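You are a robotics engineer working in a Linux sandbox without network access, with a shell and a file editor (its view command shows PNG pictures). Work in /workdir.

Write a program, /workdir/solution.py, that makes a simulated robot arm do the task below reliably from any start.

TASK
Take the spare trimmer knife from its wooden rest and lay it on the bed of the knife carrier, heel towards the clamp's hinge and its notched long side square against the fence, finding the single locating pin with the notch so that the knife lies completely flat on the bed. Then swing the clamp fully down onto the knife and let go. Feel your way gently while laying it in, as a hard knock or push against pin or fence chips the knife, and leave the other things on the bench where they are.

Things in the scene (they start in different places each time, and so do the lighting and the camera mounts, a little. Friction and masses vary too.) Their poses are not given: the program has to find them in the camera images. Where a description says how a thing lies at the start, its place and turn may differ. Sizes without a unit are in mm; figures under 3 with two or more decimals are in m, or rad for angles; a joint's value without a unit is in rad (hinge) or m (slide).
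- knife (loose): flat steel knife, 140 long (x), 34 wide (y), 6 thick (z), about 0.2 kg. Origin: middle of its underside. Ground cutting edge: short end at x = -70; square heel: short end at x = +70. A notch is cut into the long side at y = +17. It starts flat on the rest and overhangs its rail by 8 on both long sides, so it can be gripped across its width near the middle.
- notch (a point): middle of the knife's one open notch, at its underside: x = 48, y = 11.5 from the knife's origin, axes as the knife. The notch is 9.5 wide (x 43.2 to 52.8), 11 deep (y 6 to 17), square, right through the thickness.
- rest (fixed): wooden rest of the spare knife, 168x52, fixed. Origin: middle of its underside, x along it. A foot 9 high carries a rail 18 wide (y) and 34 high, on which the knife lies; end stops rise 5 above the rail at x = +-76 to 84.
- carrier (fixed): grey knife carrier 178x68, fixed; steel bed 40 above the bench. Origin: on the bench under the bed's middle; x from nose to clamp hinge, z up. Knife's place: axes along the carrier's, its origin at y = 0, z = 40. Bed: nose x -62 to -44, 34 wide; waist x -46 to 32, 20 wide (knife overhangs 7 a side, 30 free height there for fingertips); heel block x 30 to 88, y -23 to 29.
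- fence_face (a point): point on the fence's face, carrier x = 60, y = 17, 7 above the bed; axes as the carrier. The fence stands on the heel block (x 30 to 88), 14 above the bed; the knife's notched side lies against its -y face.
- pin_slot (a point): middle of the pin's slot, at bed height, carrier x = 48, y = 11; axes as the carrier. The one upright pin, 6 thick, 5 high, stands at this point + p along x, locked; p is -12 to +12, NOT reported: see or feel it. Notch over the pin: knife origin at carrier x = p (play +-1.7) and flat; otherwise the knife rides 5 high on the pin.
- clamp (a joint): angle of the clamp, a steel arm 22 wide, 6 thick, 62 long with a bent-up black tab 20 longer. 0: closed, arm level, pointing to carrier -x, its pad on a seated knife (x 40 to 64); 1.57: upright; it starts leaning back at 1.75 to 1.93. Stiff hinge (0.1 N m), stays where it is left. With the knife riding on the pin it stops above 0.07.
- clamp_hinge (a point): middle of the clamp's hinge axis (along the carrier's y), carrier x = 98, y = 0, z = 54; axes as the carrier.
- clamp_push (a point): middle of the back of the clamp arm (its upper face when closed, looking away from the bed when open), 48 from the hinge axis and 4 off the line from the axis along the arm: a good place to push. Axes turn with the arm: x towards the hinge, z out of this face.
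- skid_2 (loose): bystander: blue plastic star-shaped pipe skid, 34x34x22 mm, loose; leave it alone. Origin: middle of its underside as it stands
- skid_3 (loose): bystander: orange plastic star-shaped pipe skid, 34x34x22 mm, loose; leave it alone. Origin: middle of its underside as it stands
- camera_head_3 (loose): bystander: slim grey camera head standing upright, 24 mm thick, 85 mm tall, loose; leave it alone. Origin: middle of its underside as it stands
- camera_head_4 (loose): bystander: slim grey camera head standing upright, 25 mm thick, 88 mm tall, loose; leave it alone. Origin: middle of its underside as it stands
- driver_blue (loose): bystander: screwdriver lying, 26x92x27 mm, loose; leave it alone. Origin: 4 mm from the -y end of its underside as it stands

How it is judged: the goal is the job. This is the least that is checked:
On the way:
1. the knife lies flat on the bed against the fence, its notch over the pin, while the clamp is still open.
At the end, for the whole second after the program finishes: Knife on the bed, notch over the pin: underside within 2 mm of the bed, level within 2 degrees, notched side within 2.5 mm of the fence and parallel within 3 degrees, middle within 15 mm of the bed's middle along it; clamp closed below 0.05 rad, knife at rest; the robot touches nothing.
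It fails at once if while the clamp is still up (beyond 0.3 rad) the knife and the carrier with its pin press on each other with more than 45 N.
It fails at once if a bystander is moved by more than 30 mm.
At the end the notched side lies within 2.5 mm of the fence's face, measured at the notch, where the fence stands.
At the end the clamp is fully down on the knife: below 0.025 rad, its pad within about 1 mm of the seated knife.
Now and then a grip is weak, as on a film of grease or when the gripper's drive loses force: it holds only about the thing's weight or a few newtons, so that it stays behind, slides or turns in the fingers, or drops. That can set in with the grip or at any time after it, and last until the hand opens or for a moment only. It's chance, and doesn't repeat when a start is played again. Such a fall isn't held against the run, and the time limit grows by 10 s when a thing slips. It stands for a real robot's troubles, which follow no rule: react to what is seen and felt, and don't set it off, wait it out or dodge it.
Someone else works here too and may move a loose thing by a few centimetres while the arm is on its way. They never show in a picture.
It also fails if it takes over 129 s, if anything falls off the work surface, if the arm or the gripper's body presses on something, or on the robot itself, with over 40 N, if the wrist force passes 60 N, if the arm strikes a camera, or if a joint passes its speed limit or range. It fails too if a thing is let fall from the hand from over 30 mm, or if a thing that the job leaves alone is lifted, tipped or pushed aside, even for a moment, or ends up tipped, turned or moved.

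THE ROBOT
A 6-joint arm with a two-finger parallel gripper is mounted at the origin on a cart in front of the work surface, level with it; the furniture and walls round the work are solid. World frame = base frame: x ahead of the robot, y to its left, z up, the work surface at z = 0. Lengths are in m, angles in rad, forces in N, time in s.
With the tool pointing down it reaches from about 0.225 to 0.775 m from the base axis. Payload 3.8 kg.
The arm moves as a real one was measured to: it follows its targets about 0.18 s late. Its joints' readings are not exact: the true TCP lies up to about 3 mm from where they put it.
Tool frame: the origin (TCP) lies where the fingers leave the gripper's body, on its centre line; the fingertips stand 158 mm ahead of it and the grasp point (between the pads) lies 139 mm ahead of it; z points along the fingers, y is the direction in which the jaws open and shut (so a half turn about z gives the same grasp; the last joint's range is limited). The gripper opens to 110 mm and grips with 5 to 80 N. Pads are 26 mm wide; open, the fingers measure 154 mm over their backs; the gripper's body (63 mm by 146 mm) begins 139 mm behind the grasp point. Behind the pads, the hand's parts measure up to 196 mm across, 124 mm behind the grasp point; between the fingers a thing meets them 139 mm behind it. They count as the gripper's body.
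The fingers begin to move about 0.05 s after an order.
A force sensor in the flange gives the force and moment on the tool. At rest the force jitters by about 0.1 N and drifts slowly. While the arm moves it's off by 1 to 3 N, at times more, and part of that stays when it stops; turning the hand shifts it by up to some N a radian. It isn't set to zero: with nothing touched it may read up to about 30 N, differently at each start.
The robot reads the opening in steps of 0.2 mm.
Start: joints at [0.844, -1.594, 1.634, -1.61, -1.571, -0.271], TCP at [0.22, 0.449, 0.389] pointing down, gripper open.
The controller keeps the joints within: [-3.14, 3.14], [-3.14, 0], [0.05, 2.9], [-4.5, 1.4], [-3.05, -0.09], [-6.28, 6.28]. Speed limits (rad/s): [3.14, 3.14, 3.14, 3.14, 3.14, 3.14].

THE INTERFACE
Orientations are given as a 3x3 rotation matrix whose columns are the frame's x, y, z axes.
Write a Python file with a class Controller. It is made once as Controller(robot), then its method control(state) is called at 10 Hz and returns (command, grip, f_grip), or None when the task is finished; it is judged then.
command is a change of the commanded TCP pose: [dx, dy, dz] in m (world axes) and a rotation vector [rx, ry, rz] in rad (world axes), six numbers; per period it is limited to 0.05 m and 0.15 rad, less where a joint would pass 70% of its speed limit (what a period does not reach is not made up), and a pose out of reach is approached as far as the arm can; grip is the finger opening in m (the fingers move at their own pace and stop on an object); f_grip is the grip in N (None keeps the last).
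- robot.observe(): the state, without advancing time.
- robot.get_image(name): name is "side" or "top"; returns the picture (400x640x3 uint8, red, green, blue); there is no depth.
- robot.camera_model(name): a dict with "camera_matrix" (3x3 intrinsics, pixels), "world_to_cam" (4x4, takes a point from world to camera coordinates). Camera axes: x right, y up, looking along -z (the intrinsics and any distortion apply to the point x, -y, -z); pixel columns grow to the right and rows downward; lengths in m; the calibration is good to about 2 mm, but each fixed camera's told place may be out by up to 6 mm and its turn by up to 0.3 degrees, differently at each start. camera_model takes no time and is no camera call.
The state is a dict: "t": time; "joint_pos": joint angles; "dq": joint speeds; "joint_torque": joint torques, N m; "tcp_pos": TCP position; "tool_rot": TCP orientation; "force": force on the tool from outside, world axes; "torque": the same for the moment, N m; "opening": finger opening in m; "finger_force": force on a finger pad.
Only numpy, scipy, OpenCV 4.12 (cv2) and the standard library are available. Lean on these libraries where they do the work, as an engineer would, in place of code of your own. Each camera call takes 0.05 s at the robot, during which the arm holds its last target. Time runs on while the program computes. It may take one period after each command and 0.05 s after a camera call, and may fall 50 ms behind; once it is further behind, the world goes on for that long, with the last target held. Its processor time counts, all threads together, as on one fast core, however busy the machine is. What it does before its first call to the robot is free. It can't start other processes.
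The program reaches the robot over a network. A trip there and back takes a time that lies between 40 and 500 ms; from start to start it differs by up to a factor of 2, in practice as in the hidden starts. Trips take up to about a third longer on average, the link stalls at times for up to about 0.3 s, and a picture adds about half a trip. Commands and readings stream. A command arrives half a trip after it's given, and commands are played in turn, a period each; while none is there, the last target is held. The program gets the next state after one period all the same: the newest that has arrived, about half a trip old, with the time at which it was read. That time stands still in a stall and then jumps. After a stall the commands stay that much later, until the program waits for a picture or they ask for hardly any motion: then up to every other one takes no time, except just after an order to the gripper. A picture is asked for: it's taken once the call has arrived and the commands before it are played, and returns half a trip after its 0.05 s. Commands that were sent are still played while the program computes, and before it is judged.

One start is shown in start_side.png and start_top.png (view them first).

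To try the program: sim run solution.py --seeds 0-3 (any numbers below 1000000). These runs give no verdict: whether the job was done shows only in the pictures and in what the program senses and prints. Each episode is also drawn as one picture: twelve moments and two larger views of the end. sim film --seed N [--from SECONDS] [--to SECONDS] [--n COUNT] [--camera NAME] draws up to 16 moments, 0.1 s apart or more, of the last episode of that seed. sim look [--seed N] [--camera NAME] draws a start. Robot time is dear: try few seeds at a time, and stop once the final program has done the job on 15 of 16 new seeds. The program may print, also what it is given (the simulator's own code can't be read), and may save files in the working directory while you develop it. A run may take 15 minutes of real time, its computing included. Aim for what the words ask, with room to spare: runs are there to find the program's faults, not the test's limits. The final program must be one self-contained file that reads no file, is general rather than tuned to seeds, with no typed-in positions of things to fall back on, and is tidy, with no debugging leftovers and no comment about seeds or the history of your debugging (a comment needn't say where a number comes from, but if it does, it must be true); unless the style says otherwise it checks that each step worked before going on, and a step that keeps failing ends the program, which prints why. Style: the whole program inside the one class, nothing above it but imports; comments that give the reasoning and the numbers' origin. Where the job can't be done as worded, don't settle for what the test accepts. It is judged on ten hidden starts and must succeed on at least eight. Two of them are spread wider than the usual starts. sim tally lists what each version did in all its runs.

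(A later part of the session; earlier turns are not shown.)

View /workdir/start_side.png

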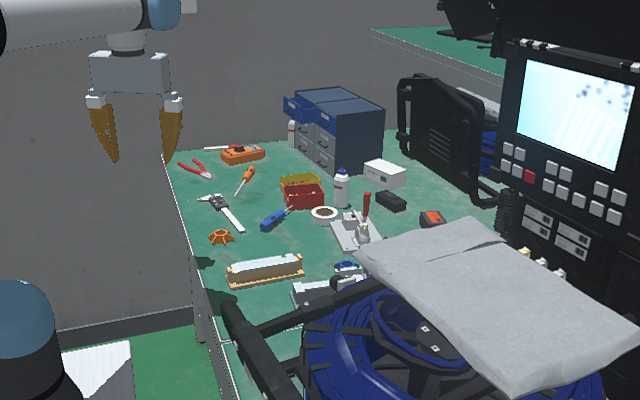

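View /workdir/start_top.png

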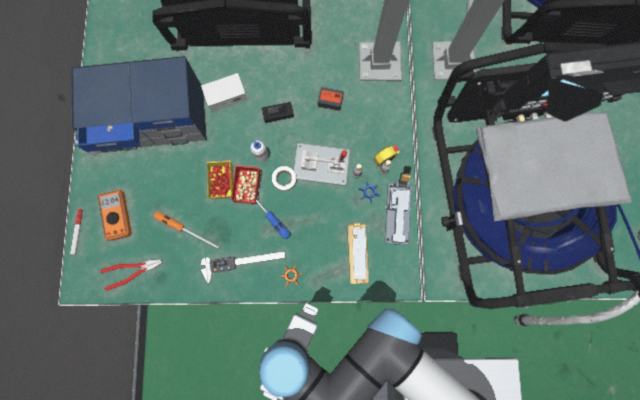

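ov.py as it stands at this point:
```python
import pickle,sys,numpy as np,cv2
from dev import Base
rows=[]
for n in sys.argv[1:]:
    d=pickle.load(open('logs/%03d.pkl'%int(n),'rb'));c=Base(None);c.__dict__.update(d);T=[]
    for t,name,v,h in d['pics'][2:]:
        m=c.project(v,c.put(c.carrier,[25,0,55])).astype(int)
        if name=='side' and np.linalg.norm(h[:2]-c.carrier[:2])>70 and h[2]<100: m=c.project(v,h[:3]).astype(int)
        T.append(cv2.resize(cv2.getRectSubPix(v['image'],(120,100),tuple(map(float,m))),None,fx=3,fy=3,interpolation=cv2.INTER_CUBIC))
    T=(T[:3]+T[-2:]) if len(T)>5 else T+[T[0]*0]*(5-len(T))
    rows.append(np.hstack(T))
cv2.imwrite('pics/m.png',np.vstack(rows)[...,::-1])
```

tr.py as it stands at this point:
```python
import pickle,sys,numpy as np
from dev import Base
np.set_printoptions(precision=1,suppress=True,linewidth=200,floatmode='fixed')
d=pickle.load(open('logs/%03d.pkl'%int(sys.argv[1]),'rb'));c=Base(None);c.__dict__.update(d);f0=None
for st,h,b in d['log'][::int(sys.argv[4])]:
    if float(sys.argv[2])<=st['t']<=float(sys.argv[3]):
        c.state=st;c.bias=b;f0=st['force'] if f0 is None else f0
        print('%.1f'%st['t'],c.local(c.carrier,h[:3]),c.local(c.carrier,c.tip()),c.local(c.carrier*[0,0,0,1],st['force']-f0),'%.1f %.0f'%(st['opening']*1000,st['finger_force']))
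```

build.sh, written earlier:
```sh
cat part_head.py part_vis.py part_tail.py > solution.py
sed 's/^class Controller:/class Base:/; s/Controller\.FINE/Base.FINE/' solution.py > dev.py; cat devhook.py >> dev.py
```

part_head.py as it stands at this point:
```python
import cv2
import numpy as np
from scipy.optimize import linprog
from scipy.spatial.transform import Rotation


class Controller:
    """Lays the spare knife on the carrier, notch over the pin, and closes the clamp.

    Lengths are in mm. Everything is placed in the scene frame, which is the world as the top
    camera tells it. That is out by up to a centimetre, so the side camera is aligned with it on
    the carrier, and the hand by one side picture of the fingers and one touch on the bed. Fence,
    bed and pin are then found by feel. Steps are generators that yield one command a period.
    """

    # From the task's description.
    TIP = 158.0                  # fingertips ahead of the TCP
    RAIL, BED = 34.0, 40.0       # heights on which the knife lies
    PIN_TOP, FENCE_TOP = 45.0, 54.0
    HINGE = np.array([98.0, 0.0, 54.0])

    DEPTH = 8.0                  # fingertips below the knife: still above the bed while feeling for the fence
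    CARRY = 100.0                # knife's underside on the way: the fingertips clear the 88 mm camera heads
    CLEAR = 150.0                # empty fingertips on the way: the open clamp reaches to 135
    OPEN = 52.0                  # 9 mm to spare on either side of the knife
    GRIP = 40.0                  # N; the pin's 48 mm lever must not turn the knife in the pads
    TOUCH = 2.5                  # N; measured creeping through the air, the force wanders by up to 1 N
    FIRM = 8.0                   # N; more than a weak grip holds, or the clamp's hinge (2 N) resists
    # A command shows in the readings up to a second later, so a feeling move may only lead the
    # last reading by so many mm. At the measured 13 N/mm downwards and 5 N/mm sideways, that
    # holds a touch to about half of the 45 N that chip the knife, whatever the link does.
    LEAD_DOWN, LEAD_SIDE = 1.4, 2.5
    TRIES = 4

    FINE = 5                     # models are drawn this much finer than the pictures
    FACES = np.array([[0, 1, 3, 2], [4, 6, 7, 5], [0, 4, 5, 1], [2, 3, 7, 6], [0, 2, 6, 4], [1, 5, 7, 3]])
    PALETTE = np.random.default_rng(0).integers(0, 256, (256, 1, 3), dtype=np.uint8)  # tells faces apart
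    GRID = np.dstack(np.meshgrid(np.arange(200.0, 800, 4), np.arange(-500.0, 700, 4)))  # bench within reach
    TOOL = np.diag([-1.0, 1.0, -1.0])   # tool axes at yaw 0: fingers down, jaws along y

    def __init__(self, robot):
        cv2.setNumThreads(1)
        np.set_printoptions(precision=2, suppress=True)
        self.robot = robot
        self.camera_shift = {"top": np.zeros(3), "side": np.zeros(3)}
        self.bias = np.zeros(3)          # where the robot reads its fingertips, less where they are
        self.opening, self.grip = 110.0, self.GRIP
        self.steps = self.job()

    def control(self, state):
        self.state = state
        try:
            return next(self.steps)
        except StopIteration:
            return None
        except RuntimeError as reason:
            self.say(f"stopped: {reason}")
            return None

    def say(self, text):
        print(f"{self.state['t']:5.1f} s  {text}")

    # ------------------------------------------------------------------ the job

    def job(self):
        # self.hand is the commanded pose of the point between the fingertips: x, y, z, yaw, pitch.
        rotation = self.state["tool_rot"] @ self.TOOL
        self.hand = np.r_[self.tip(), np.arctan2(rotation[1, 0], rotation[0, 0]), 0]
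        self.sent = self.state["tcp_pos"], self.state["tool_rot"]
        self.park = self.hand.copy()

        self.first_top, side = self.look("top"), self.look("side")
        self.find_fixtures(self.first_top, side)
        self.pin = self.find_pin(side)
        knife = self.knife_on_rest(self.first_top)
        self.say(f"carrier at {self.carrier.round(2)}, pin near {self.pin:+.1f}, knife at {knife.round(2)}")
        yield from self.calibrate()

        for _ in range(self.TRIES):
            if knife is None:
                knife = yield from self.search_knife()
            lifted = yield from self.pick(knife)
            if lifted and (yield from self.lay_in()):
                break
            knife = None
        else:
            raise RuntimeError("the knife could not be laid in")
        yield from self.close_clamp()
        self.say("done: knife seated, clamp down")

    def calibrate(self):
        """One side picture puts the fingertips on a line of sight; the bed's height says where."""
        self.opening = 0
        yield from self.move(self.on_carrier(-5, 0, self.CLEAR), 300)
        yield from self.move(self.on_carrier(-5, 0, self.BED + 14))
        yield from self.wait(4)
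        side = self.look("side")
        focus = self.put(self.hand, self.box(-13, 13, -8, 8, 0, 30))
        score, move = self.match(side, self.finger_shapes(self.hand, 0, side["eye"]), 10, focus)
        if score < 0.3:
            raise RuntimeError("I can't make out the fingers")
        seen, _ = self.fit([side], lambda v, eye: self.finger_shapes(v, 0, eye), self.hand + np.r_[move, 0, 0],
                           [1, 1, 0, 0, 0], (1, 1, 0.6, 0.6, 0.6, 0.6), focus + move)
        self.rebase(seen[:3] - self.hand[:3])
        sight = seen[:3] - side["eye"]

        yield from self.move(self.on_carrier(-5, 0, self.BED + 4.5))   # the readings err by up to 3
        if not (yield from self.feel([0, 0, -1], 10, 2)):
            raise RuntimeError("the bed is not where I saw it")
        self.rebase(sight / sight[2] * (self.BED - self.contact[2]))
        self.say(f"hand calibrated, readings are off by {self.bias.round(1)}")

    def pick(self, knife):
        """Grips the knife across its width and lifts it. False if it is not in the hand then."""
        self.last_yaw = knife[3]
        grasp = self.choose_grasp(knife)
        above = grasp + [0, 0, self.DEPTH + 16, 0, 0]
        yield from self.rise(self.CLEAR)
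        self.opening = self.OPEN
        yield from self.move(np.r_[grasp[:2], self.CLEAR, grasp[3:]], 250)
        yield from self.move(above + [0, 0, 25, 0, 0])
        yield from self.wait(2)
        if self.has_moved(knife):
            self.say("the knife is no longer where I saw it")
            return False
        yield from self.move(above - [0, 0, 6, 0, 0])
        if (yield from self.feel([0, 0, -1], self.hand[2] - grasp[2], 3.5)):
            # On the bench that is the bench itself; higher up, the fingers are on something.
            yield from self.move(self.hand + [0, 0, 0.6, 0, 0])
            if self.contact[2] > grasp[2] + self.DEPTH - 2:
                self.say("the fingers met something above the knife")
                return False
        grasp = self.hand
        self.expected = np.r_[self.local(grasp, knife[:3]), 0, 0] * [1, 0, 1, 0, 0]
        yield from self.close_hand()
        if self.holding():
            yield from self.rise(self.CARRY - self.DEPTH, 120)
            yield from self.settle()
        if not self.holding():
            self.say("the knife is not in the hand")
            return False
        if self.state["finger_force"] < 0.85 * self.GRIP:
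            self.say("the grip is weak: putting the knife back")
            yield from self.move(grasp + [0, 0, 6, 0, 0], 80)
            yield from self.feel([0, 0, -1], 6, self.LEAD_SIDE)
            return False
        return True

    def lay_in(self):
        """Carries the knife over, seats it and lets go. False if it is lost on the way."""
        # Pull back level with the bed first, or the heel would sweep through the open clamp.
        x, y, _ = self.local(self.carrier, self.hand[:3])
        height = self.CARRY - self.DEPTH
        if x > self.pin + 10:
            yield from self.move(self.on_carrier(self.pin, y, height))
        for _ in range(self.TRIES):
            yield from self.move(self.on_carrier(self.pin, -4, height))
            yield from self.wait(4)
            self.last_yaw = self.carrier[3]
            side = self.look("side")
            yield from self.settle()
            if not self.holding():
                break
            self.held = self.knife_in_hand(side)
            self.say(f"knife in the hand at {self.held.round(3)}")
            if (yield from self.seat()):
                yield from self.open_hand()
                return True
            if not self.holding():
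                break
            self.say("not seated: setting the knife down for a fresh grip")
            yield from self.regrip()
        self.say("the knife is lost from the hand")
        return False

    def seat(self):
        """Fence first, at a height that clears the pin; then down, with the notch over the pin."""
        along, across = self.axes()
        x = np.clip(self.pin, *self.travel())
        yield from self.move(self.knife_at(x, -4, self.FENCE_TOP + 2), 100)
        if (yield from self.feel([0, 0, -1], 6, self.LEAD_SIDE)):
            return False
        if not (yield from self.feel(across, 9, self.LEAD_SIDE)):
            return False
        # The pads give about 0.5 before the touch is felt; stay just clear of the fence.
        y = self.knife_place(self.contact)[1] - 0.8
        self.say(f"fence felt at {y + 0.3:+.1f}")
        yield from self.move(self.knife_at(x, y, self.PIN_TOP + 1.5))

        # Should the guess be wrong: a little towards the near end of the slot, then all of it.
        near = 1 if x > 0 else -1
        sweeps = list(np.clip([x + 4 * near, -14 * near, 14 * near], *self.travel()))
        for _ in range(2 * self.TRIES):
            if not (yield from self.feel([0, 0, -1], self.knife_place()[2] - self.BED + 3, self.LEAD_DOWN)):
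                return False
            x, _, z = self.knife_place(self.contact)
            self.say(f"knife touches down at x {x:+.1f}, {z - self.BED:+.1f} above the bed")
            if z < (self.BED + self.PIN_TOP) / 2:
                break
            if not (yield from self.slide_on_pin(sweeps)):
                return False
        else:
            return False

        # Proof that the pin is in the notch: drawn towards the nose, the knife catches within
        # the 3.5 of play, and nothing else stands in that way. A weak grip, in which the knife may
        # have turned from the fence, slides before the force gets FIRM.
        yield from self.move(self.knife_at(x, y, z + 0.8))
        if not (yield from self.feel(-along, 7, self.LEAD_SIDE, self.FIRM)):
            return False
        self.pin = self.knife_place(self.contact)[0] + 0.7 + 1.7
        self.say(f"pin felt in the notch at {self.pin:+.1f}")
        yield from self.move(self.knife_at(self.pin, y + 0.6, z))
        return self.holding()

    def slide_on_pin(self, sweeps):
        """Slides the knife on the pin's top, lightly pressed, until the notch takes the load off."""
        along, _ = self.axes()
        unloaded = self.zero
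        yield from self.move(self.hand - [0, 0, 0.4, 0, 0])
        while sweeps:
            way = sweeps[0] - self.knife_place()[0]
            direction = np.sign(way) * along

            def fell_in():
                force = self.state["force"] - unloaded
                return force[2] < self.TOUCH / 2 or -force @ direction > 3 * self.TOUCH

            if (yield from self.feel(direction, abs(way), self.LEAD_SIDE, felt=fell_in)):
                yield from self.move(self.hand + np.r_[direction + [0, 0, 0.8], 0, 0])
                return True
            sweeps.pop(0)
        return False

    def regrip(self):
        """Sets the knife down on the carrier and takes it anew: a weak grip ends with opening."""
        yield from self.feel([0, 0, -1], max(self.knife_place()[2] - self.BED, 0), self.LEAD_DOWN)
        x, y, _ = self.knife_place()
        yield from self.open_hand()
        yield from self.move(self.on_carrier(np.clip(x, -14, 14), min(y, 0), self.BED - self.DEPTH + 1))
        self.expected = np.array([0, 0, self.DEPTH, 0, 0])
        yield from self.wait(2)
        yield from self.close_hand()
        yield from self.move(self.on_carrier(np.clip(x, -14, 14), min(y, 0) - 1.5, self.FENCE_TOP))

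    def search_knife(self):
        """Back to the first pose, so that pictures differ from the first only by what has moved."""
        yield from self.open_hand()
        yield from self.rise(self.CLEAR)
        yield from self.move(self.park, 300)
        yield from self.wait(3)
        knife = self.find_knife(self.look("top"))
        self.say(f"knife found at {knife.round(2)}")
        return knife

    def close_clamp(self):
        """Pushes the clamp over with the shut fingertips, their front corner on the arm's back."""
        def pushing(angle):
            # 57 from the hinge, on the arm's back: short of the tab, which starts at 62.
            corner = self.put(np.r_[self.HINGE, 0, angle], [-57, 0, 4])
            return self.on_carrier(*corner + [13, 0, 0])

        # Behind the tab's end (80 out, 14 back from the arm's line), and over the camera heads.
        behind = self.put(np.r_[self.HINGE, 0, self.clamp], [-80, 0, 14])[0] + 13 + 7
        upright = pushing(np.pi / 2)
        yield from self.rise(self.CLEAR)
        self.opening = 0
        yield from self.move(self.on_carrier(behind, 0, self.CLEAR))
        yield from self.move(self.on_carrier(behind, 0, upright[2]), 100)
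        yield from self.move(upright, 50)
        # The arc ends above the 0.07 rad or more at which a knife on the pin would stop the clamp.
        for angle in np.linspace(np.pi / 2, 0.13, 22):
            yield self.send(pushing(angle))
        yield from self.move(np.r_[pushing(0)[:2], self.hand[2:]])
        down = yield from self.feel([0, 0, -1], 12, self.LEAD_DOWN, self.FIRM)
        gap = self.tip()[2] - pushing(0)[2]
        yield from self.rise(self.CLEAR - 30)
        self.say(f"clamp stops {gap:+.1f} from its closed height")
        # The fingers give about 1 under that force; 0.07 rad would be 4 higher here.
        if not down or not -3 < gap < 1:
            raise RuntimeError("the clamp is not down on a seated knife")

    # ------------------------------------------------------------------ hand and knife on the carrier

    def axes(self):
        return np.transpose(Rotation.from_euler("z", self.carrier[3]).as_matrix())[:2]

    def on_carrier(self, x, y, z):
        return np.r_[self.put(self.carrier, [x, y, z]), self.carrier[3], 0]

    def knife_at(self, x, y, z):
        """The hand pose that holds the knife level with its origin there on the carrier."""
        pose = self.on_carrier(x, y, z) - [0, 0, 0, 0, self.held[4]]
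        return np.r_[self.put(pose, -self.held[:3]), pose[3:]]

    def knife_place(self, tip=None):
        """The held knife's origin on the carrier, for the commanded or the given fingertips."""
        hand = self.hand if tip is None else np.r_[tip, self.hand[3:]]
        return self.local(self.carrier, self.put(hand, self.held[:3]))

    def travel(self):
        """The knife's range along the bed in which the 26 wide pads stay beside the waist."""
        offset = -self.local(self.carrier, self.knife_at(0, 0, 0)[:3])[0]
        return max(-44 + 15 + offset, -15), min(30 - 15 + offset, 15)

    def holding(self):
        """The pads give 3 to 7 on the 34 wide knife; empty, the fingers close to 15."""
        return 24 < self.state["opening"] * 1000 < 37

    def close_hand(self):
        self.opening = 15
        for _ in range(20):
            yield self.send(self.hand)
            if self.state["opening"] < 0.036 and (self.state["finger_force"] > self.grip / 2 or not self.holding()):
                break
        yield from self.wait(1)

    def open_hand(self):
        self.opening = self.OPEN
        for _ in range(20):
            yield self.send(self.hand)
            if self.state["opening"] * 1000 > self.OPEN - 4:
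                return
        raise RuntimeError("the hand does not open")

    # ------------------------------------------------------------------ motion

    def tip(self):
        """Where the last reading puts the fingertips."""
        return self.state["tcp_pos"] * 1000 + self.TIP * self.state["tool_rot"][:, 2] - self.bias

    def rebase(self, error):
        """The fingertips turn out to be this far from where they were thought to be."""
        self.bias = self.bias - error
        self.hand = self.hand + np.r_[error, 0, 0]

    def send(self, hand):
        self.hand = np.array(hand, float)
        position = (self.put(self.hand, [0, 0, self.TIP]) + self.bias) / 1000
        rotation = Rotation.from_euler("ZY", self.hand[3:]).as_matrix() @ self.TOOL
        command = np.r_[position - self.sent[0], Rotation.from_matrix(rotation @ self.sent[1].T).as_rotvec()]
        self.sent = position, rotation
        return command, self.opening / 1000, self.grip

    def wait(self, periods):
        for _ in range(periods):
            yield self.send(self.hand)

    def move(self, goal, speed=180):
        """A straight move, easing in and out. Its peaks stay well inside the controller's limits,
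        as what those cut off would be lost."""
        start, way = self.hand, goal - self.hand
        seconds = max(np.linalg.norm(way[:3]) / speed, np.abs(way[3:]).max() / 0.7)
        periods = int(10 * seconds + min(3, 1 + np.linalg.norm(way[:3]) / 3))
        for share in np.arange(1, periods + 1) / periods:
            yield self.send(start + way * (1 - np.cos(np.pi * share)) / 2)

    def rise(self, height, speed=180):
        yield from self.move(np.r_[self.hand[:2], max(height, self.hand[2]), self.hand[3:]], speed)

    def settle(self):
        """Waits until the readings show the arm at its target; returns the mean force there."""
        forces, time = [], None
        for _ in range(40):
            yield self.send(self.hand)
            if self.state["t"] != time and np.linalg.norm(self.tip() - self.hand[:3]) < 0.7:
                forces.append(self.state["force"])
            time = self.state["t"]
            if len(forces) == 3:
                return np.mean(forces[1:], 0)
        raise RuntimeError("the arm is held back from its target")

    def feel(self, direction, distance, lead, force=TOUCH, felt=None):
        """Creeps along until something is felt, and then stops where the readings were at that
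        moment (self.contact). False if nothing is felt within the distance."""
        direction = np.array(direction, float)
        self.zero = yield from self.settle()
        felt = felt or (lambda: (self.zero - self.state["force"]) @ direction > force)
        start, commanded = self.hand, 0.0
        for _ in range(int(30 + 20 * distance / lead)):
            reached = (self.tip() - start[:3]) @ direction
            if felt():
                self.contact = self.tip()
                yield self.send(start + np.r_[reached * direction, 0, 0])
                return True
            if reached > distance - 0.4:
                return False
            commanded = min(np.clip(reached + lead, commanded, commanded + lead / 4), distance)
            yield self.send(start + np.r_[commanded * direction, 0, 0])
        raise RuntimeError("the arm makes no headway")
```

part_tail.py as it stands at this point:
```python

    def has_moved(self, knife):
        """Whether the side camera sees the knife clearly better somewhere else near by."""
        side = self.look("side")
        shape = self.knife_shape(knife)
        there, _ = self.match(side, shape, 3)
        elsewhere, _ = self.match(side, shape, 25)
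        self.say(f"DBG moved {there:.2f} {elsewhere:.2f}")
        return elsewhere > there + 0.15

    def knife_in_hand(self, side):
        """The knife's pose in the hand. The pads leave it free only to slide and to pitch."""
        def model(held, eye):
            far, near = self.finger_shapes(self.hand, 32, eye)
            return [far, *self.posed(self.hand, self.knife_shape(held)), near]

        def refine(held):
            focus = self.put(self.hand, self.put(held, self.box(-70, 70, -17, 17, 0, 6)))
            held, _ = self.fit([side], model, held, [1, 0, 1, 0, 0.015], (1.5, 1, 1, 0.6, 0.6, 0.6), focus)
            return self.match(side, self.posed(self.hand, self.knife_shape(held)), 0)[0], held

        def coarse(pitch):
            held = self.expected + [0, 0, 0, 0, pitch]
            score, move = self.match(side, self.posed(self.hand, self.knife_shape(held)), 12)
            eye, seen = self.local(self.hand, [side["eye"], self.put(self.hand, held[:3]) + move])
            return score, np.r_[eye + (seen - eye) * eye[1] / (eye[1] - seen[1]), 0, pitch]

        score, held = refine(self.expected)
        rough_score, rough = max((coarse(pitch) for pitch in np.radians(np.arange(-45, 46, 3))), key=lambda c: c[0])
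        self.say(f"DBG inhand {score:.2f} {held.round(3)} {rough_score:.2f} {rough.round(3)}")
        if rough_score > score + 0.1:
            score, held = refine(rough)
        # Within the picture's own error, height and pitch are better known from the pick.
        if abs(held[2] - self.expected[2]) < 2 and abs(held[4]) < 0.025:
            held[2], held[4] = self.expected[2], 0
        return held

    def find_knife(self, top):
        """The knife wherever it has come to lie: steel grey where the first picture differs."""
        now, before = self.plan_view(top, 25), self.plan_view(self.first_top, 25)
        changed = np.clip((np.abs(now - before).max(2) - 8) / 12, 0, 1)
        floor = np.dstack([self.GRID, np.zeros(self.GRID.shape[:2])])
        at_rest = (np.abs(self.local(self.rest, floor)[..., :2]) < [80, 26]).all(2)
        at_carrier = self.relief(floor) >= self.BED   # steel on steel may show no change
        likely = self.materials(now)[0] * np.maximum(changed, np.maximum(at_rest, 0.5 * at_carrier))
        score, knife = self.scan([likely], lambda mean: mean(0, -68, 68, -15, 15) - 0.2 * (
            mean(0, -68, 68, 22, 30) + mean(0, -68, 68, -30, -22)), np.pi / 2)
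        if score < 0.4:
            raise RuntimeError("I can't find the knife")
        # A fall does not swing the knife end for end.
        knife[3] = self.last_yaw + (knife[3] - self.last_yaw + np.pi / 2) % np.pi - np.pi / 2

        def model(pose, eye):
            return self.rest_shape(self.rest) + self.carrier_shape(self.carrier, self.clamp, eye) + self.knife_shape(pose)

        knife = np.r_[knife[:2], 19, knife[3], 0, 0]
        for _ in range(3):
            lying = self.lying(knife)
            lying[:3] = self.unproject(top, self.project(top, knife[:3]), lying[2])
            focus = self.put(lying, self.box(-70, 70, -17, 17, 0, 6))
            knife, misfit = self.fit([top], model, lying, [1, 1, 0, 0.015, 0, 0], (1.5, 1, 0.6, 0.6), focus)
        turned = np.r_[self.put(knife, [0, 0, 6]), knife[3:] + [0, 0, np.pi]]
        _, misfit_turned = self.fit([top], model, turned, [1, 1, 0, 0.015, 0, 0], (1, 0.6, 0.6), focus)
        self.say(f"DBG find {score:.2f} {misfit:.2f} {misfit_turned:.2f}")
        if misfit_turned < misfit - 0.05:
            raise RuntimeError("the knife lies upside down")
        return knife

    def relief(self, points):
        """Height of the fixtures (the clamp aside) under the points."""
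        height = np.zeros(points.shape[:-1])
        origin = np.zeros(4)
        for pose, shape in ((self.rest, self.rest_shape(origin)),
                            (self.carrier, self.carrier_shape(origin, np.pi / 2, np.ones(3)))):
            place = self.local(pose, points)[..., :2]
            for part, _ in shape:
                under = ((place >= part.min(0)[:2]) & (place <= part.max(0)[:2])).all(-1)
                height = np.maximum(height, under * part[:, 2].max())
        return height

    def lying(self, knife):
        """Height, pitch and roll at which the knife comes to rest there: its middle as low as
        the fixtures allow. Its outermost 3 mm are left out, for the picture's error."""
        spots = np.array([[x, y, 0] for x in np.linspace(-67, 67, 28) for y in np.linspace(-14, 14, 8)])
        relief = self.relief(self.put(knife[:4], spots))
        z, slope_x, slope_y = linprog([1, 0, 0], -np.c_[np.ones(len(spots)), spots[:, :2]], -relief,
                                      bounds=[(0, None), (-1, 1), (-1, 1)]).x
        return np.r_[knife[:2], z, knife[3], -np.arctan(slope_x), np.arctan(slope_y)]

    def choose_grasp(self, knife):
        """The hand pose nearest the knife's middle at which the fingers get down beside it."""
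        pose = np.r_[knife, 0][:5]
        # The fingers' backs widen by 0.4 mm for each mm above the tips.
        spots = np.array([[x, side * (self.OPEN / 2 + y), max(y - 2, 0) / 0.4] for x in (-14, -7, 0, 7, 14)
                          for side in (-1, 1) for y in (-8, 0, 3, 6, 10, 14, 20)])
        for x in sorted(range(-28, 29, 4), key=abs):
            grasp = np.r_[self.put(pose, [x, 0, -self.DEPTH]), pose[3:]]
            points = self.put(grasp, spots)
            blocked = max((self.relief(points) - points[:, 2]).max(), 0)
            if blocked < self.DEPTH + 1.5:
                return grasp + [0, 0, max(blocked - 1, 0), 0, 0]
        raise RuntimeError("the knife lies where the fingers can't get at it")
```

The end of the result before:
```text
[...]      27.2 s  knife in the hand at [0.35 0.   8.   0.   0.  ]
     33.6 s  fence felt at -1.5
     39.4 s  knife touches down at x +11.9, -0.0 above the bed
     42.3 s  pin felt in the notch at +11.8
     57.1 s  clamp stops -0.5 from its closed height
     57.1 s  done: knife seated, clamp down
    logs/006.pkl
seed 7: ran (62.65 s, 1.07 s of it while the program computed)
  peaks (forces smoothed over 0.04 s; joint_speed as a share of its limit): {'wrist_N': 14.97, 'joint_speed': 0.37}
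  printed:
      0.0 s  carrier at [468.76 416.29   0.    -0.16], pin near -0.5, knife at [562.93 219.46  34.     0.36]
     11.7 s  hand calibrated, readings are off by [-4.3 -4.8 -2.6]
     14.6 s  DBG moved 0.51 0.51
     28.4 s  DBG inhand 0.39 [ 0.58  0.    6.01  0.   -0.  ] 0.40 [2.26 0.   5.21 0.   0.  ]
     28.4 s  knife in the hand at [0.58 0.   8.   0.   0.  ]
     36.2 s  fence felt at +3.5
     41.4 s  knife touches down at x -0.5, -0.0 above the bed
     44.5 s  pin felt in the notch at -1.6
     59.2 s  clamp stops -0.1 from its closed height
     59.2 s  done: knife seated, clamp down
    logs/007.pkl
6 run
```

```bash
cd /workdir; python3 ov.py 2 3 4 5 6 7; python3 tr.py 3 18 24 3;echo; python3 tr.py 3 29.5 38 2; echo; python3 tr.py 3 48 52 2; echo; python3 tr.py 4 31 37 2; echo;  python3 tr.py 4 46 52 2
```

View /workdir/pics/m.png

```text
18.3 [  -7.60 -134.23   26.00] [  -7.61 -134.24   28.11] [0.00 0.00 0.00] 52.0 0
18.6 [  -7.60 -134.23   26.00] [  -7.60 -134.24   27.00] [ 0.01  0.02 -0.37] 52.0 0
18.9 [  -7.60 -134.23   26.00] [  -7.61 -134.24   26.17] [-0.04  0.34 -0.40] 52.0 0
19.2 [  -7.60 -134.23   26.00] [  -7.60 -134.24   26.01] [-0.29  0.34 -0.44] 52.0 0
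19.4 [  -7.60 -134.23   26.00] [  -7.58 -134.29   26.00] [-0.33  0.08 -0.08] 31.0 40
19.8 [  -7.60 -134.23   46.37] [  -7.59 -134.26   26.01] [-0.22  0.27 -0.21] 27.2 39
20.0 [  -7.60 -134.23   82.33] [  -7.59 -134.26   26.00] [-0.14  0.03 -0.40] 27.2 39
20.3 [  -7.60 -134.23   92.00] [  -7.90 -134.27   35.37] [-0.81  0.52 -3.94] 27.2 39
20.7 [  -7.60 -134.23   92.00] [  -7.58 -134.23   71.05] [-1.42 -0.39 -3.21] 27.2 39
20.9 [  -7.60 -134.23   92.00] [  -7.56 -134.22   88.33] [ 0.68  0.15 -2.40] 27.2 39
21.3 [  -7.60 -134.23   92.00] [  -7.76 -134.25   91.72] [-0.64  0.10 -3.11] 27.2 39
21.6 [  -5.83 -107.39   92.00] [  -7.78 -134.26   91.78] [-0.40  0.29 -3.07] 27.2 39
21.8 [ -1.97 -48.99  92.00] [  -7.78 -134.26   91.79] [-0.50  0.03 -2.87] 27.2 39
22.1 [ 0.79 -7.19 92.00] [  -7.29 -127.69   91.80] [-0.25 -1.46 -3.39] 27.2 39
22.5 [ 1.00 -4.00 92.00] [ -3.85 -81.74  91.91] [-1.44 -0.10 -1.80] 27.2 39
22.7 [ 1.00 -4.00 92.00] [ -1.00 -38.29  91.89] [ 0.21  0.05 -2.21] 27.2 39
23.8 [ 1.08 -4.00 89.82] [ 0.83 -4.07 91.76] [ 0.05  0.39 -3.05] 27.2 39
24.0 [ 1.93 -4.00 65.10] [ 0.83 -4.07 91.76] [ 0.06  0.32 -3.09] 27.2 39

29.7 [ 2.52  3.37 42.00] [ 2.33  0.87 41.75] [0.00 0.00 0.00] 27.2 39
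29.9 [ 2.52  4.06 42.00] [ 2.33  1.56 41.76] [-0.01 -0.10  0.13] 27.2 39
30.1 [ 2.52  4.80 42.00] [ 2.34  2.30 41.76] [-0.18  0.12  0.18] 27.2 39
30.3 [ 2.52  5.00 42.00] [ 2.33  2.82 41.73] [-0.59 -2.13  0.07] 27.2 39
30.5 [ 2.52  3.07 42.00] [ 2.32  3.07 41.67] [-0.98 -3.52 -0.29] 27.2 39
30.7 [ 2.52  2.27 38.50] [ 2.30  3.62 41.62] [-1.04 -4.49  0.03] 27.2 39
30.9 [ 2.52  2.27 38.50] [ 2.29  4.03 41.58] [-1.13 -5.24  0.09] 27.2 39
31.0 [ 2.52  2.27 38.50] [ 2.29  4.13 41.58] [-1.34 -5.39  0.11] 27.2 39
31.2 [ 2.52  2.27 38.50] [ 2.42  3.17 41.02] [-0.73 -0.24  0.14] 27.2 39
31.5 [ 2.52  2.27 38.50] [ 2.32  2.30 38.58] [-0.30  0.38 -0.01] 27.1 40
31.6 [ 2.52  2.27 38.15] [ 2.33  2.22 38.33] [-0.31  0.08 -0.06] 27.1 40
31.9 [ 2.52  2.27 37.45] [ 2.34  2.21 38.27] [-0.42  0.15 -0.01] 27.1 40
32.1 [ 2.52  2.27 36.87] [ 2.34  2.20 38.27] [-0.56  0.01 -0.05] 27.1 40
32.2 [ 2.52  2.27 36.72] [ 2.35  2.20 38.12] [-0.48  0.12 -0.20] 27.1 40
32.5 [ 2.52  2.27 36.08] [ 2.33  2.20 37.48] [-0.69 -0.22  0.16] 27.1 40
32.7 [ 2.52  2.27 35.43] [ 2.33  2.20 36.83] [-0.47 -0.16  0.06] 27.1 40
32.9 [ 2.52  2.27 35.13] [ 2.34  2.20 36.53] [-0.35 -0.33  0.23] 27.1 40
33.1 [ 2.52  2.27 34.74] [ 2.34  2.21 36.14] [-0.21  0.21  0.20] 27.1 40
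33.3 [ 2.52  2.27 34.04] [ 2.33  2.20 35.39] [-0.18  0.42  0.04] 27.1 40
33.5 [ 2.52  2.27 33.70] [ 2.33  2.20 35.10] [-0.28 -0.13  0.05] 27.1 40
33.7 [ 2.52  2.27 33.31] [ 2.34  2.20 34.71] [-0.43  0.24 -0.02] 27.1 40
33.9 [ 2.52  2.27 32.79] [ 2.34  2.20 34.19] [-0.52  0.25  0.29] 27.1 40
34.1 [ 2.52  2.27 33.87] [ 2.47  2.24 33.87] [-0.92  0.13  3.00] 27.1 40
34.3 [ 2.47  2.27 34.67] [ 2.55  2.27 33.71] [-1.10  0.05  4.34] 27.1 40
34.4 [ 2.47  2.27 34.67] [ 2.60  2.29 33.54] [-1.44  0.04  5.86] 27.1 40
34.7 [ 2.47  2.27 34.67] [ 2.68  2.33 33.38] [-0.88 -0.03  5.65] 27.1 40
34.9 [ 2.47  2.27 34.67] [ 2.36  2.22 34.16] [-0.16  0.14  0.02] 27.1 40
35.1 [ 1.85  2.27 34.67] [ 2.29  2.19 34.38] [-0.55 -0.01 -0.25] 27.1 40
35.3 [ 0.60  2.27 34.67] [ 2.29  2.20 34.42] [-0.39  0.02 -0.31] 27.1 40
35.5 [-0.21  2.27 34.67] [ 2.29  2.21 34.44] [-0.43  0.15 -0.47] 27.1 40
35.7 [-0.33  2.27 34.67] [ 2.17  2.22 34.42] [-0.21  0.16 -0.09] 27.1 40
35.9 [-1.10  2.27 34.67] [ 1.40  2.20 34.43] [-0.21  0.10 -0.29] 27.1 40
36.1 [-1.96  2.27 34.67] [ 0.54  2.20 34.59] [ 3.06  0.33 -0.42] 27.1 40
36.3 [-2.17  2.27 34.67] [ 0.33  2.20 34.75] [ 4.33  0.54 -0.56] 27.1 40
36.5 [-2.41  2.27 34.67] [ 0.09  2.21 34.89] [ 6.69  0.88 -0.57] 27.1 40
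36.7 [ 1.14  2.57 34.27] [-0.19  2.23 35.07] [ 9.50  1.35 -0.87] 27.1 40
36.9 [ 2.34  2.87 33.87] [-0.40  2.25 35.22] [11.57  1.58 -1.31] 27.1 40
37.0 [ 2.34  2.87 33.87] [-0.46  2.25 35.26] [12.26  1.69 -1.41] 27.1 40
37.3 [ 2.34  2.87 33.87] [ 0.16  2.24 34.94] [ 5.82  0.54 -0.33] 27.1 40
37.5 [ 2.34  2.87 33.87] [ 0.99  2.46 34.12] [-0.21 -0.36  1.53] 27.1 40
37.7 [ 2.34  2.87 47.45] [ 2.19  2.83 33.89] [-0.43  0.01  2.07] 51.4 0
37.8 [ 2.34  2.87 81.85] [ 2.29  2.85 33.87] [-0.60  0.03  2.33] 52.0 0

48.0 [54.00  0.00 58.78] [53.93  0.05 60.18] [0.00 0.00 0.00] 0.5 1
48.3 [54.00  0.00 58.25] [53.91  0.04 59.65] [0.29 0.11 0.09] 0.5 1
48.5 [54.00  0.00 58.07] [53.92  0.05 59.47] [0.14 0.56 0.13] 0.5 1
48.7 [54.00  0.00 57.65] [53.90  0.05 59.05] [-0.25  0.31  0.27] 0.5 1
48.9 [54.00  0.00 57.16] [53.90  0.05 58.56] [-0.17  0.62  0.43] 0.5 1
49.0 [54.00  0.00 56.91] [53.90  0.05 58.31] [0.09 0.57 0.29] 0.5 1
49.2 [54.00  0.00 56.72] [53.89  0.05 58.12] [ 0.07 -0.01  0.45] 0.5 1
49.4 [54.00  0.00 56.35] [53.94  0.07 57.75] [-0.34 -0.01  2.11] 0.5 2
49.6 [54.00  0.00 56.01] [54.01  0.10 57.41] [-0.53 -0.16  3.86] 0.5 2
49.9 [54.00  0.00 55.87] [54.04  0.11 57.27] [-1.15 -0.23  4.54] 0.5 3
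50.1 [54.00  0.00 55.67] [54.09  0.12 57.07] [-1.28 -0.36  5.60] 0.5 3
50.3 [54.00  0.00 55.42] [54.14  0.14 56.82] [-1.85 -0.48  6.94] 0.5 4
50.5 [54.00  0.00 55.32] [54.17  0.15 56.72] [-1.80 -0.73  7.42] 0.5 4
50.7 [54.00  0.00 60.87] [54.19  0.16 56.56] [-2.10 -0.60  8.45] 0.5 5
50.9 [54.00  0.00 88.31] [54.22  0.18 56.44] [-2.46 -0.46  9.16] 0.5 5
51.1 [ 54.00   0.00 115.75] [54.26  0.18 56.32] [-2.64 -0.81 10.11] 0.5 6
51.3 [ 54.00   0.00 120.00] [53.95  0.08 57.92] [-0.35  0.22 -0.33] 0.5 1

31.1 [ 7.91  1.54 35.42] [ 7.76  1.48 36.62] [0.00 0.00 0.00] 31.0 40
31.2 [ 7.91  1.54 34.92] [ 7.77  1.49 36.32] [ 0.35 -0.25  0.33] 31.0 40
31.5 [ 7.91  1.54 34.69] [ 7.78  1.48 36.09] [-0.10 -0.30  0.42] 31.0 40
31.6 [ 7.91  1.54 34.27] [ 7.78  1.49 35.67] [ 0.20 -0.35  0.56] 31.0 40
31.9 [ 7.91  1.54 33.57] [ 7.77  1.48 34.93] [ 0.19 -0.56  0.55] 31.0 40
32.1 [ 7.91  1.54 33.23] [ 7.78  1.49 34.63] [-0.00 -0.52  0.70] 31.0 40
32.2 [ 7.91  1.54 32.94] [ 7.79  1.49 34.34] [-0.07 -0.52  0.72] 31.0 40
32.5 [ 7.91  1.54 32.43] [ 7.82  1.50 33.72] [-0.07 -0.10  1.29] 31.0 40
32.7 [ 7.91  1.54 31.92] [ 7.86  1.51 33.32] [ 0.02 -0.14  1.85] 31.0 40
32.8 [ 7.91  1.54 31.73] [ 7.86  1.51 33.13] [-0.13 -0.38  2.56] 31.0 40
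33.1 [ 7.91  1.54 32.60] [ 7.88  1.52 32.60] [-0.25 -0.41  3.13] 31.0 40
33.2 [ 7.88  1.54 33.40] [ 7.91  1.53 32.22] [-0.26 -0.60  3.75] 31.0 40
33.5 [ 7.88  1.54 33.40] [ 7.94  1.56 31.93] [-0.96 -0.62  6.32] 31.0 40
33.7 [ 7.88  1.54 33.40] [ 7.95  1.57 32.27] [ 0.49 -0.04  3.32] 31.0 40
33.8 [ 7.88  1.54 33.40] [ 7.90  1.55 33.09] [ 0.46 -0.10  2.41] 31.0 40
34.0 [ 6.63  1.54 33.40] [ 7.88  1.54 33.33] [ 0.60 -0.05  2.10] 31.0 40
34.3 [ 5.38  1.54 33.40] [ 7.86  1.54 33.37] [0.84 0.06 1.90] 31.0 40
34.5 [ 5.19  1.54 33.40] [ 7.69  1.57 33.38] [0.47 0.09 1.53] 31.0 40
34.6 [ 4.48  1.54 33.40] [ 6.98  1.53 33.37] [ 0.60 -0.04  2.27] 31.0 40
34.9 [ 3.65  1.54 33.40] [ 6.15  1.53 33.55] [ 4.84  0.40 -0.46] 31.0 40
35.1 [ 3.46  1.54 33.40] [ 5.96  1.53 33.67] [ 6.47  0.44 -0.16] 31.0 40
35.3 [ 5.70  1.54 33.40] [ 5.70  1.53 33.77] [ 9.80  0.75 -1.71] 31.0 40
35.5 [ 8.10  2.14 32.60] [ 5.42  1.56 33.99] [13.35  1.17 -2.55] 31.0 40
35.7 [ 8.10  2.14 32.60] [ 5.29  1.57 34.10] [14.58  1.57 -2.74] 31.0 40
35.9 [ 8.10  2.14 32.60] [ 5.80  1.49 33.84] [ 4.41 -1.27  2.84] 31.0 40
36.0 [ 8.10  2.14 32.60] [ 6.77  1.81 33.00] [0.44 0.19 1.00] 32.6 3
36.3 [ 8.10  2.14 46.34] [ 7.99  2.11 32.63] [0.34 0.23 2.24] 52.0 0
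36.4 [ 8.10  2.14 81.11] [ 8.07  2.13 32.61] [0.37 0.05 2.24] 52.0 0
36.7 [  8.10   2.14 120.65] [ 8.03  2.11 32.86] [0.03 0.06 1.96] 52.0 0
36.9 [  8.10   2.14 146.46] [ 7.96  2.07 41.20] [-0.01 -0.46  0.95] 52.0 0

46.0 [54.00  0.00 58.98] [53.97  0.03 60.38] [0.00 0.00 0.00] 0.5 1
46.2 [54.00  0.00 58.58] [53.97  0.03 59.98] [-0.16  0.19 -0.12] 0.5 1
46.5 [54.00  0.00 58.13] [53.96  0.03 59.53] [ 0.05  0.33 -0.17] 0.5 1
46.7 [54.00  0.00 57.74] [53.96  0.02 59.14] [-0.06  0.43  0.22] 0.5 1
46.9 [54.00  0.00 57.36] [53.96  0.03 58.76] [-0.07  0.74  0.10] 0.5 1
47.0 [54.00  0.00 57.07] [53.95  0.03 58.47] [0.20 0.37 0.25] 0.5 1
47.3 [54.00  0.00 56.59] [53.94  0.03 57.99] [-0.15 -0.01  0.73] 0.5 1
47.4 [54.00  0.00 56.44] [53.99  0.05 57.84] [-1.11 -0.30  3.01] 0.5 2
47.7 [54.00  0.00 56.19] [54.07  0.09 57.59] [-2.27 -0.93  6.62] 0.5 4
47.8 [54.00  0.00 61.66] [54.14  0.11 57.40] [-3.55 -1.06  9.98] 0.5 6
48.0 [54.00  0.00 88.73] [54.18  0.12 57.27] [-4.54 -1.56 12.49] 0.5 7
48.2 [ 54.00   0.00 115.81] [54.22  0.15 57.17] [-5.41 -1.86 14.52] 0.5 8
48.5 [ 54.00   0.00 120.00] [53.91 -0.02 59.31] [ 2.07  0.68 -2.76] 0.5 0
```

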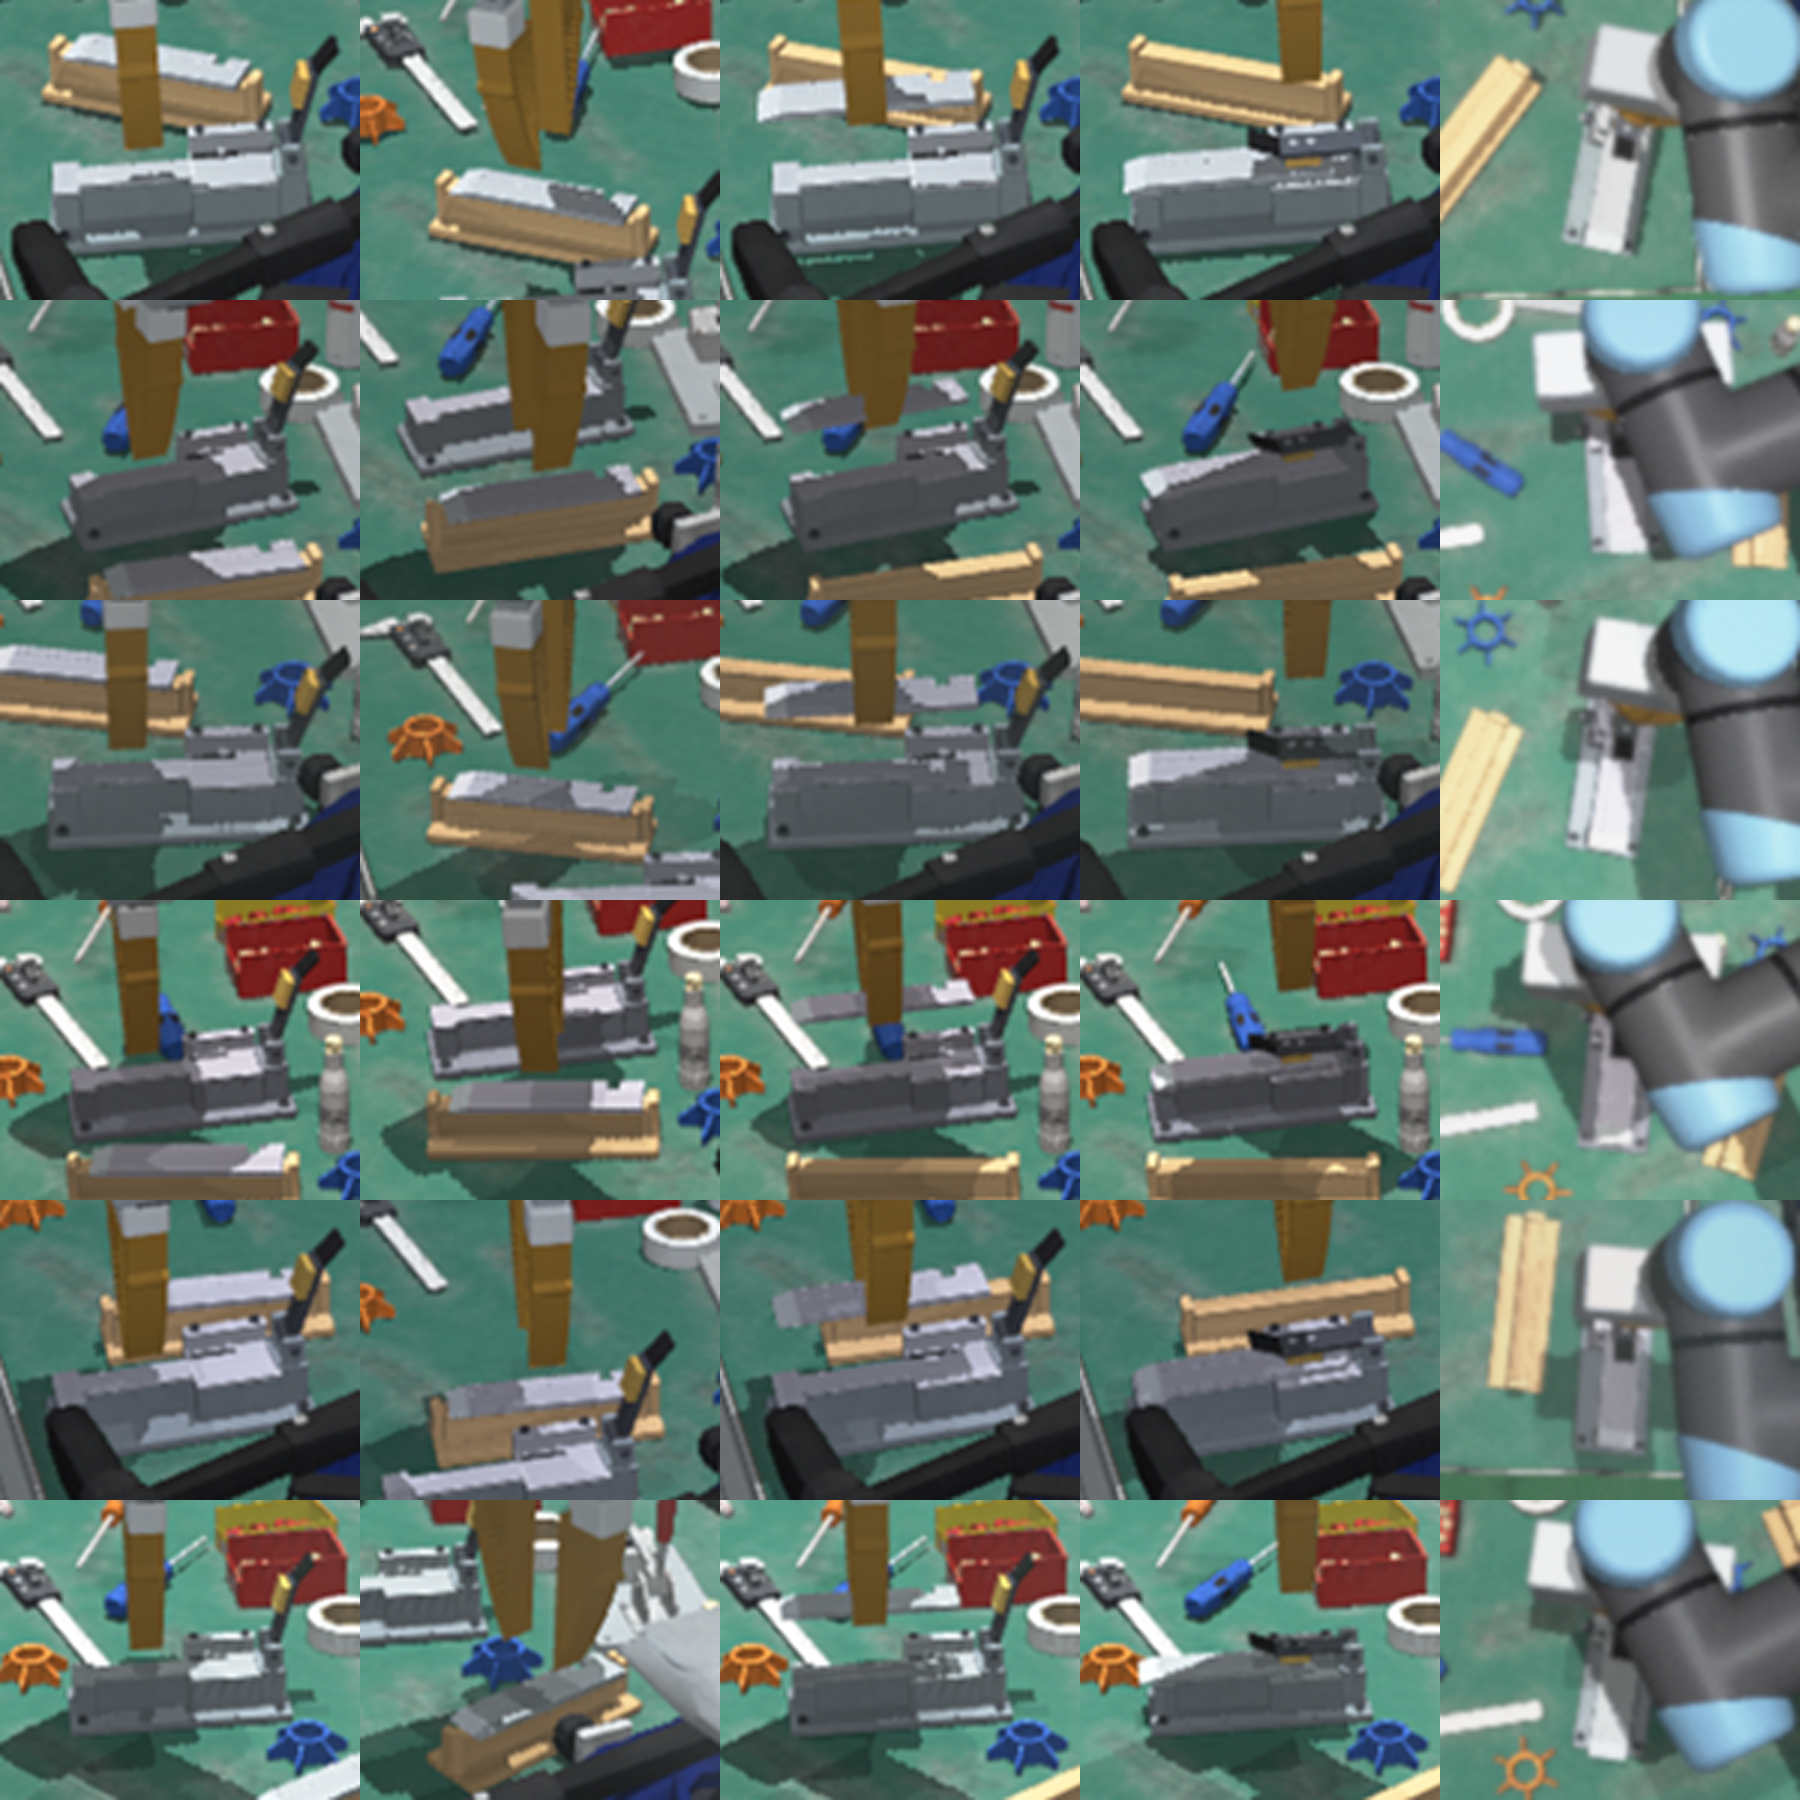

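```bash
cd /workdir; python3 - <<'E'
s=open('part_head.py').read()
def rep(a,b):
    global s
    assert s.count(a)==1,a
    s=s.replace(a,b)
a=s.index("        yield from self.move(self.knife_at(x, -4, self.FENCE_TOP");b=s.index("        # Should the guess be wrong")
s=s[:a]+'''        for y in (-4.5, -8):   # the second, should the knife land on top of the fence
            yield from self.move(self.knife_at(x, y, self.FENCE_TOP + 2), 100)
            if not (yield from self.feel([0, 0, -1], 6, self.LEAD_SIDE)):
                break
        else:
            return False
        if not (yield from self.feel(across, 7 - y, self.LEAD_SIDE)):
            return False
        # The pads give about 0.5 before the touch is felt. What is left over is the side
        # camera's error, which lies along its line of sight.
        error = self.knife_place(self.contact)[1] - 0.5
        self.say(f"fence felt {error:+.1f} from where it was seen")
        sight = self.sight * [1, 1, 0]
        self.rebase(-error * sight / (sight @ across))
        y = -0.3   # just clear of the fence
        yield from self.move(self.knife_at(x, y, self.PIN_TOP + 2))

'''+s[b:]
rep("""        sight = seen[:3] - side["eye"]""","""        self.sight = seen[:3] - side["eye"]""")
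rep("self.rebase(sight / sight[2] *","self.rebase(self.sight / self.sight[2] *")
rep("if z < (self.BED + self.PIN_TOP) / 2:","if z < self.PIN_TOP - 2:")
rep('''self.LEAD_SIDE, self.FIRM)):
            return False
''','''self.LEAD_SIDE, self.FIRM)):
            yield from self.move(self.knife_at(x, y, z + 0.8))
            return False
''')
rep("return 24 < self.state","return 18 < self.state")
rep("close to 15.","close to 10.")
rep("self.opening = 15","self.opening = 10")
open('part_head.py','w').write(s)
s=open('part_tail.py').read()
rep("def refine(held):","def refine(held, pitch_step):")
rep("[1, 0, 1, 0, 0.015]","[1, 0, 1, 0, pitch_step]")
a=s.index("        score, held = refine(self.expected)");b=s.index("    def find_knife")
s=s[:a]+'''        score, held = refine(self.expected, 0)
        _, rough = max(map(coarse, np.radians(np.arange(-44, 45, 2))), key=lambda found: found[0])
        slipped_score, slipped = refine(rough, 0.015)
        self.say(f"DBG inhand {score:.2f} {held.round(3)} {slipped_score:.2f} {slipped.round(3)}")
        if slipped_score > score + 0.05:   # shadows sway the fit, so a slip has to show clearly
            held = slipped
        if abs(held[2] - self.expected[2]) < 3:   # within the picture's error: the pick knows better
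            held[2] = self.expected[2]
        return held

'''+s[b:]
open('part_tail.py','w').write(s)
E
sh build.sh; sed 's/^PINERR=0/PINERR=3.5/' dev.py > dev_a.py; sed 's/^PINERR=0/PINERR=16/' dev.py > dev_b.py; sim run dev_a.py --seeds 8-9 | grep -v drawn;  sim run dev_b.py --seeds 10-11 | grep -v drawn
```

```text
seed 8: ran (61.54 s, 0.73 s of it while the program computed)
  peaks (forces smoothed over 0.04 s; joint_speed as a share of its limit): {'wrist_N': 17.17, 'joint_speed': 0.21}
  printed:
      0.0 s  carrier at [418.2  215.45   0.     0.17], pin near -4.5, knife at [444.08 365.52  34.     0.12]
     10.2 s  hand calibrated, readings are off by [-0.9 -0.4 -2.3]
     12.9 s  DBG moved 0.66 0.66
     25.6 s  DBG inhand 0.40 [-0.38  0.    7.89  0.    0.  ] 0.40 [0.01 0.   7.72 0.   0.01]
     25.6 s  knife in the hand at [-0.38  0.    8.    0.    0.  ]
     33.0 s  fence felt +1.2 from where it was seen
     36.2 s  knife touches down at x -4.5, +4.1 above the bed
     41.7 s  knife touches down at x -7.6, -0.1 above the bed
     44.4 s  pin felt in the notch at -8.1
     58.5 s  clamp stops -0.4 from its closed height
     58.5 s  done: knife seated, clamp down
    logs/008.pkl
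seed 9: ran (115.07 s, 1.4 s of it while the program computed)
  peaks (forces smoothed over 0.04 s; joint_speed as a share of its limit): {'wrist_N': 15.36, 'joint_speed': 0.31}
  printed:
      0.0 s  carrier at [501.06 350.94   0.     0.17], pin near +4.0, knife at [451.82 214.57  34.     0.5 ]
      9.5 s  hand calibrated, readings are off by [-7.3 -0.8 -2.3]
     12.1 s  DBG moved 0.67 0.67
     23.2 s  DBG inhand 0.36 [0.67 0.   8.81 0.   0.  ] 0.36 [ 0.51  0.    8.96  0.   -0.01]
     23.2 s  knife in the hand at [0.67 0.   8.   0.   0.  ]
     28.8 s  fence felt -2.2 from where it was seen
     32.1 s  knife touches down at x +4.0, +3.6 above the bed
     41.2 s  knife touches down at x -5.2, +2.3 above the bed
     44.9 s  not seated: setting the knife down for a fresh grip
     50.6 s  DBG inhand 0.32 [0.84 0.   8.66 0.   0.  ] 0.37 [-0.14  0.    8.93  0.   -0.04]
     50.6 s  knife in the hand at [0.84 0.   8.   0.   0.  ]
     56.9 s  fence felt -0.0 from where it was seen
     61.2 s  knife touches down at x +4.0, +1.3 above the bed
     64.5 s  not seated: setting the knife down for a fresh grip
     70.4 s  DBG inhand 0.31 [0.78 0.   9.01 0.   0.  ] 0.36 [-0.92  0.    9.25  0.   -0.04]
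     70.4 s  knife in the hand at [-0.92  0.    8.    0.   -0.04]
     76.6 s  fence felt +0.0 from where it was seen
     80.5 s  knife touches down at x +4.0, +2.0 above the bed
     84.0 s  not seated: setting the knife down for a fresh grip
     90.3 s  DBG inhand 0.35 [0.86 0.   8.53 0.   0.  ] 0.39 [ 0.65  0.    8.88  0.   -0.04]
     90.3 s  knife in the hand at [0.86 0.   8.   0.   0.  ]
     96.4 s  fence felt +0.1 from where it was seen
    100.7 s  knife touches down at x +3.9, +1.0 above the bed
    104.2 s  not seated: setting the knife down for a fresh grip
    108.1 s  the knife is lost from the hand
    111.4 s  DBG find 0.95 0.67 0.74
    111.4 s  knife found at [509.34 297.57   0.     0.09   0.    -0.  ]
    111.4 s  stopped: the knife lies where the fingers can't get at it
    logs/009.pkl
2 run
seed 10: ran (62.58 s, 0.81 s of it while the program computed)
  peaks (forces smoothed over 0.04 s; joint_speed as a share of its limit): {'wrist_N': 17.41, 'joint_speed': 0.17}
  printed:
      0.0 s  carrier at [450.96 215.19   0.    -0.21], pin near -9.0, knife at [514.79 320.03  34.    -0.18]
      9.7 s  hand calibrated, readings are off by [-2.  -6.2 -2.3]
     12.3 s  DBG moved 0.63 0.63
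     23.7 s  DBG inhand 0.38 [0.32 0.   7.51 0.   0.  ] 0.38 [0.3  0.   7.43 0.   0.  ]
     23.7 s  knife in the hand at [0.32 0.   8.   0.   0.  ]
     30.4 s  fence felt +2.0 from where it was seen
     33.7 s  knife touches down at x -9.0, +3.5 above the bed
     44.5 s  knife touches down at x +5.0, -0.0 above the bed
     46.3 s  pin felt in the notch at +6.0
     59.8 s  clamp stops -0.5 from its closed height
     59.8 s  done: knife seated, clamp down
    logs/010.pkl
seed 11: ran (61.76 s, 0.82 s of it while the program computed)
  peaks (forces smoothed over 0.04 s; joint_speed as a share of its limit): {'wrist_N': 16.19, 'joint_speed': 0.18}
  printed:
      0.0 s  carrier at [488.34 184.15   0.    -0.28], pin near +11.5, knife at [528.65 381.67  34.    -0.18]
      9.6 s  hand calibrated, readings are off by [ 6.3 -0.9 -2.3]
     12.5 s  DBG moved 0.73 0.73
     23.2 s  DBG inhand 0.52 [0.5  0.   8.62 0.   0.  ] 0.52 [0.23 0.   8.7  0.   0.01]
     23.2 s  knife in the hand at [0.5 0.  8.  0.  0. ]
     29.4 s  fence felt +0.6 from where it was seen
     32.1 s  knife touches down at x +11.5, +4.4 above the bed
     43.3 s  knife touches down at x -4.3, -0.1 above the bed
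     45.9 s  pin felt in the notch at -5.1
     59.0 s  clamp stops -0.5 from its closed height
     59.0 s  done: knife seated, clamp down
    logs/011.pkl
2 run
```

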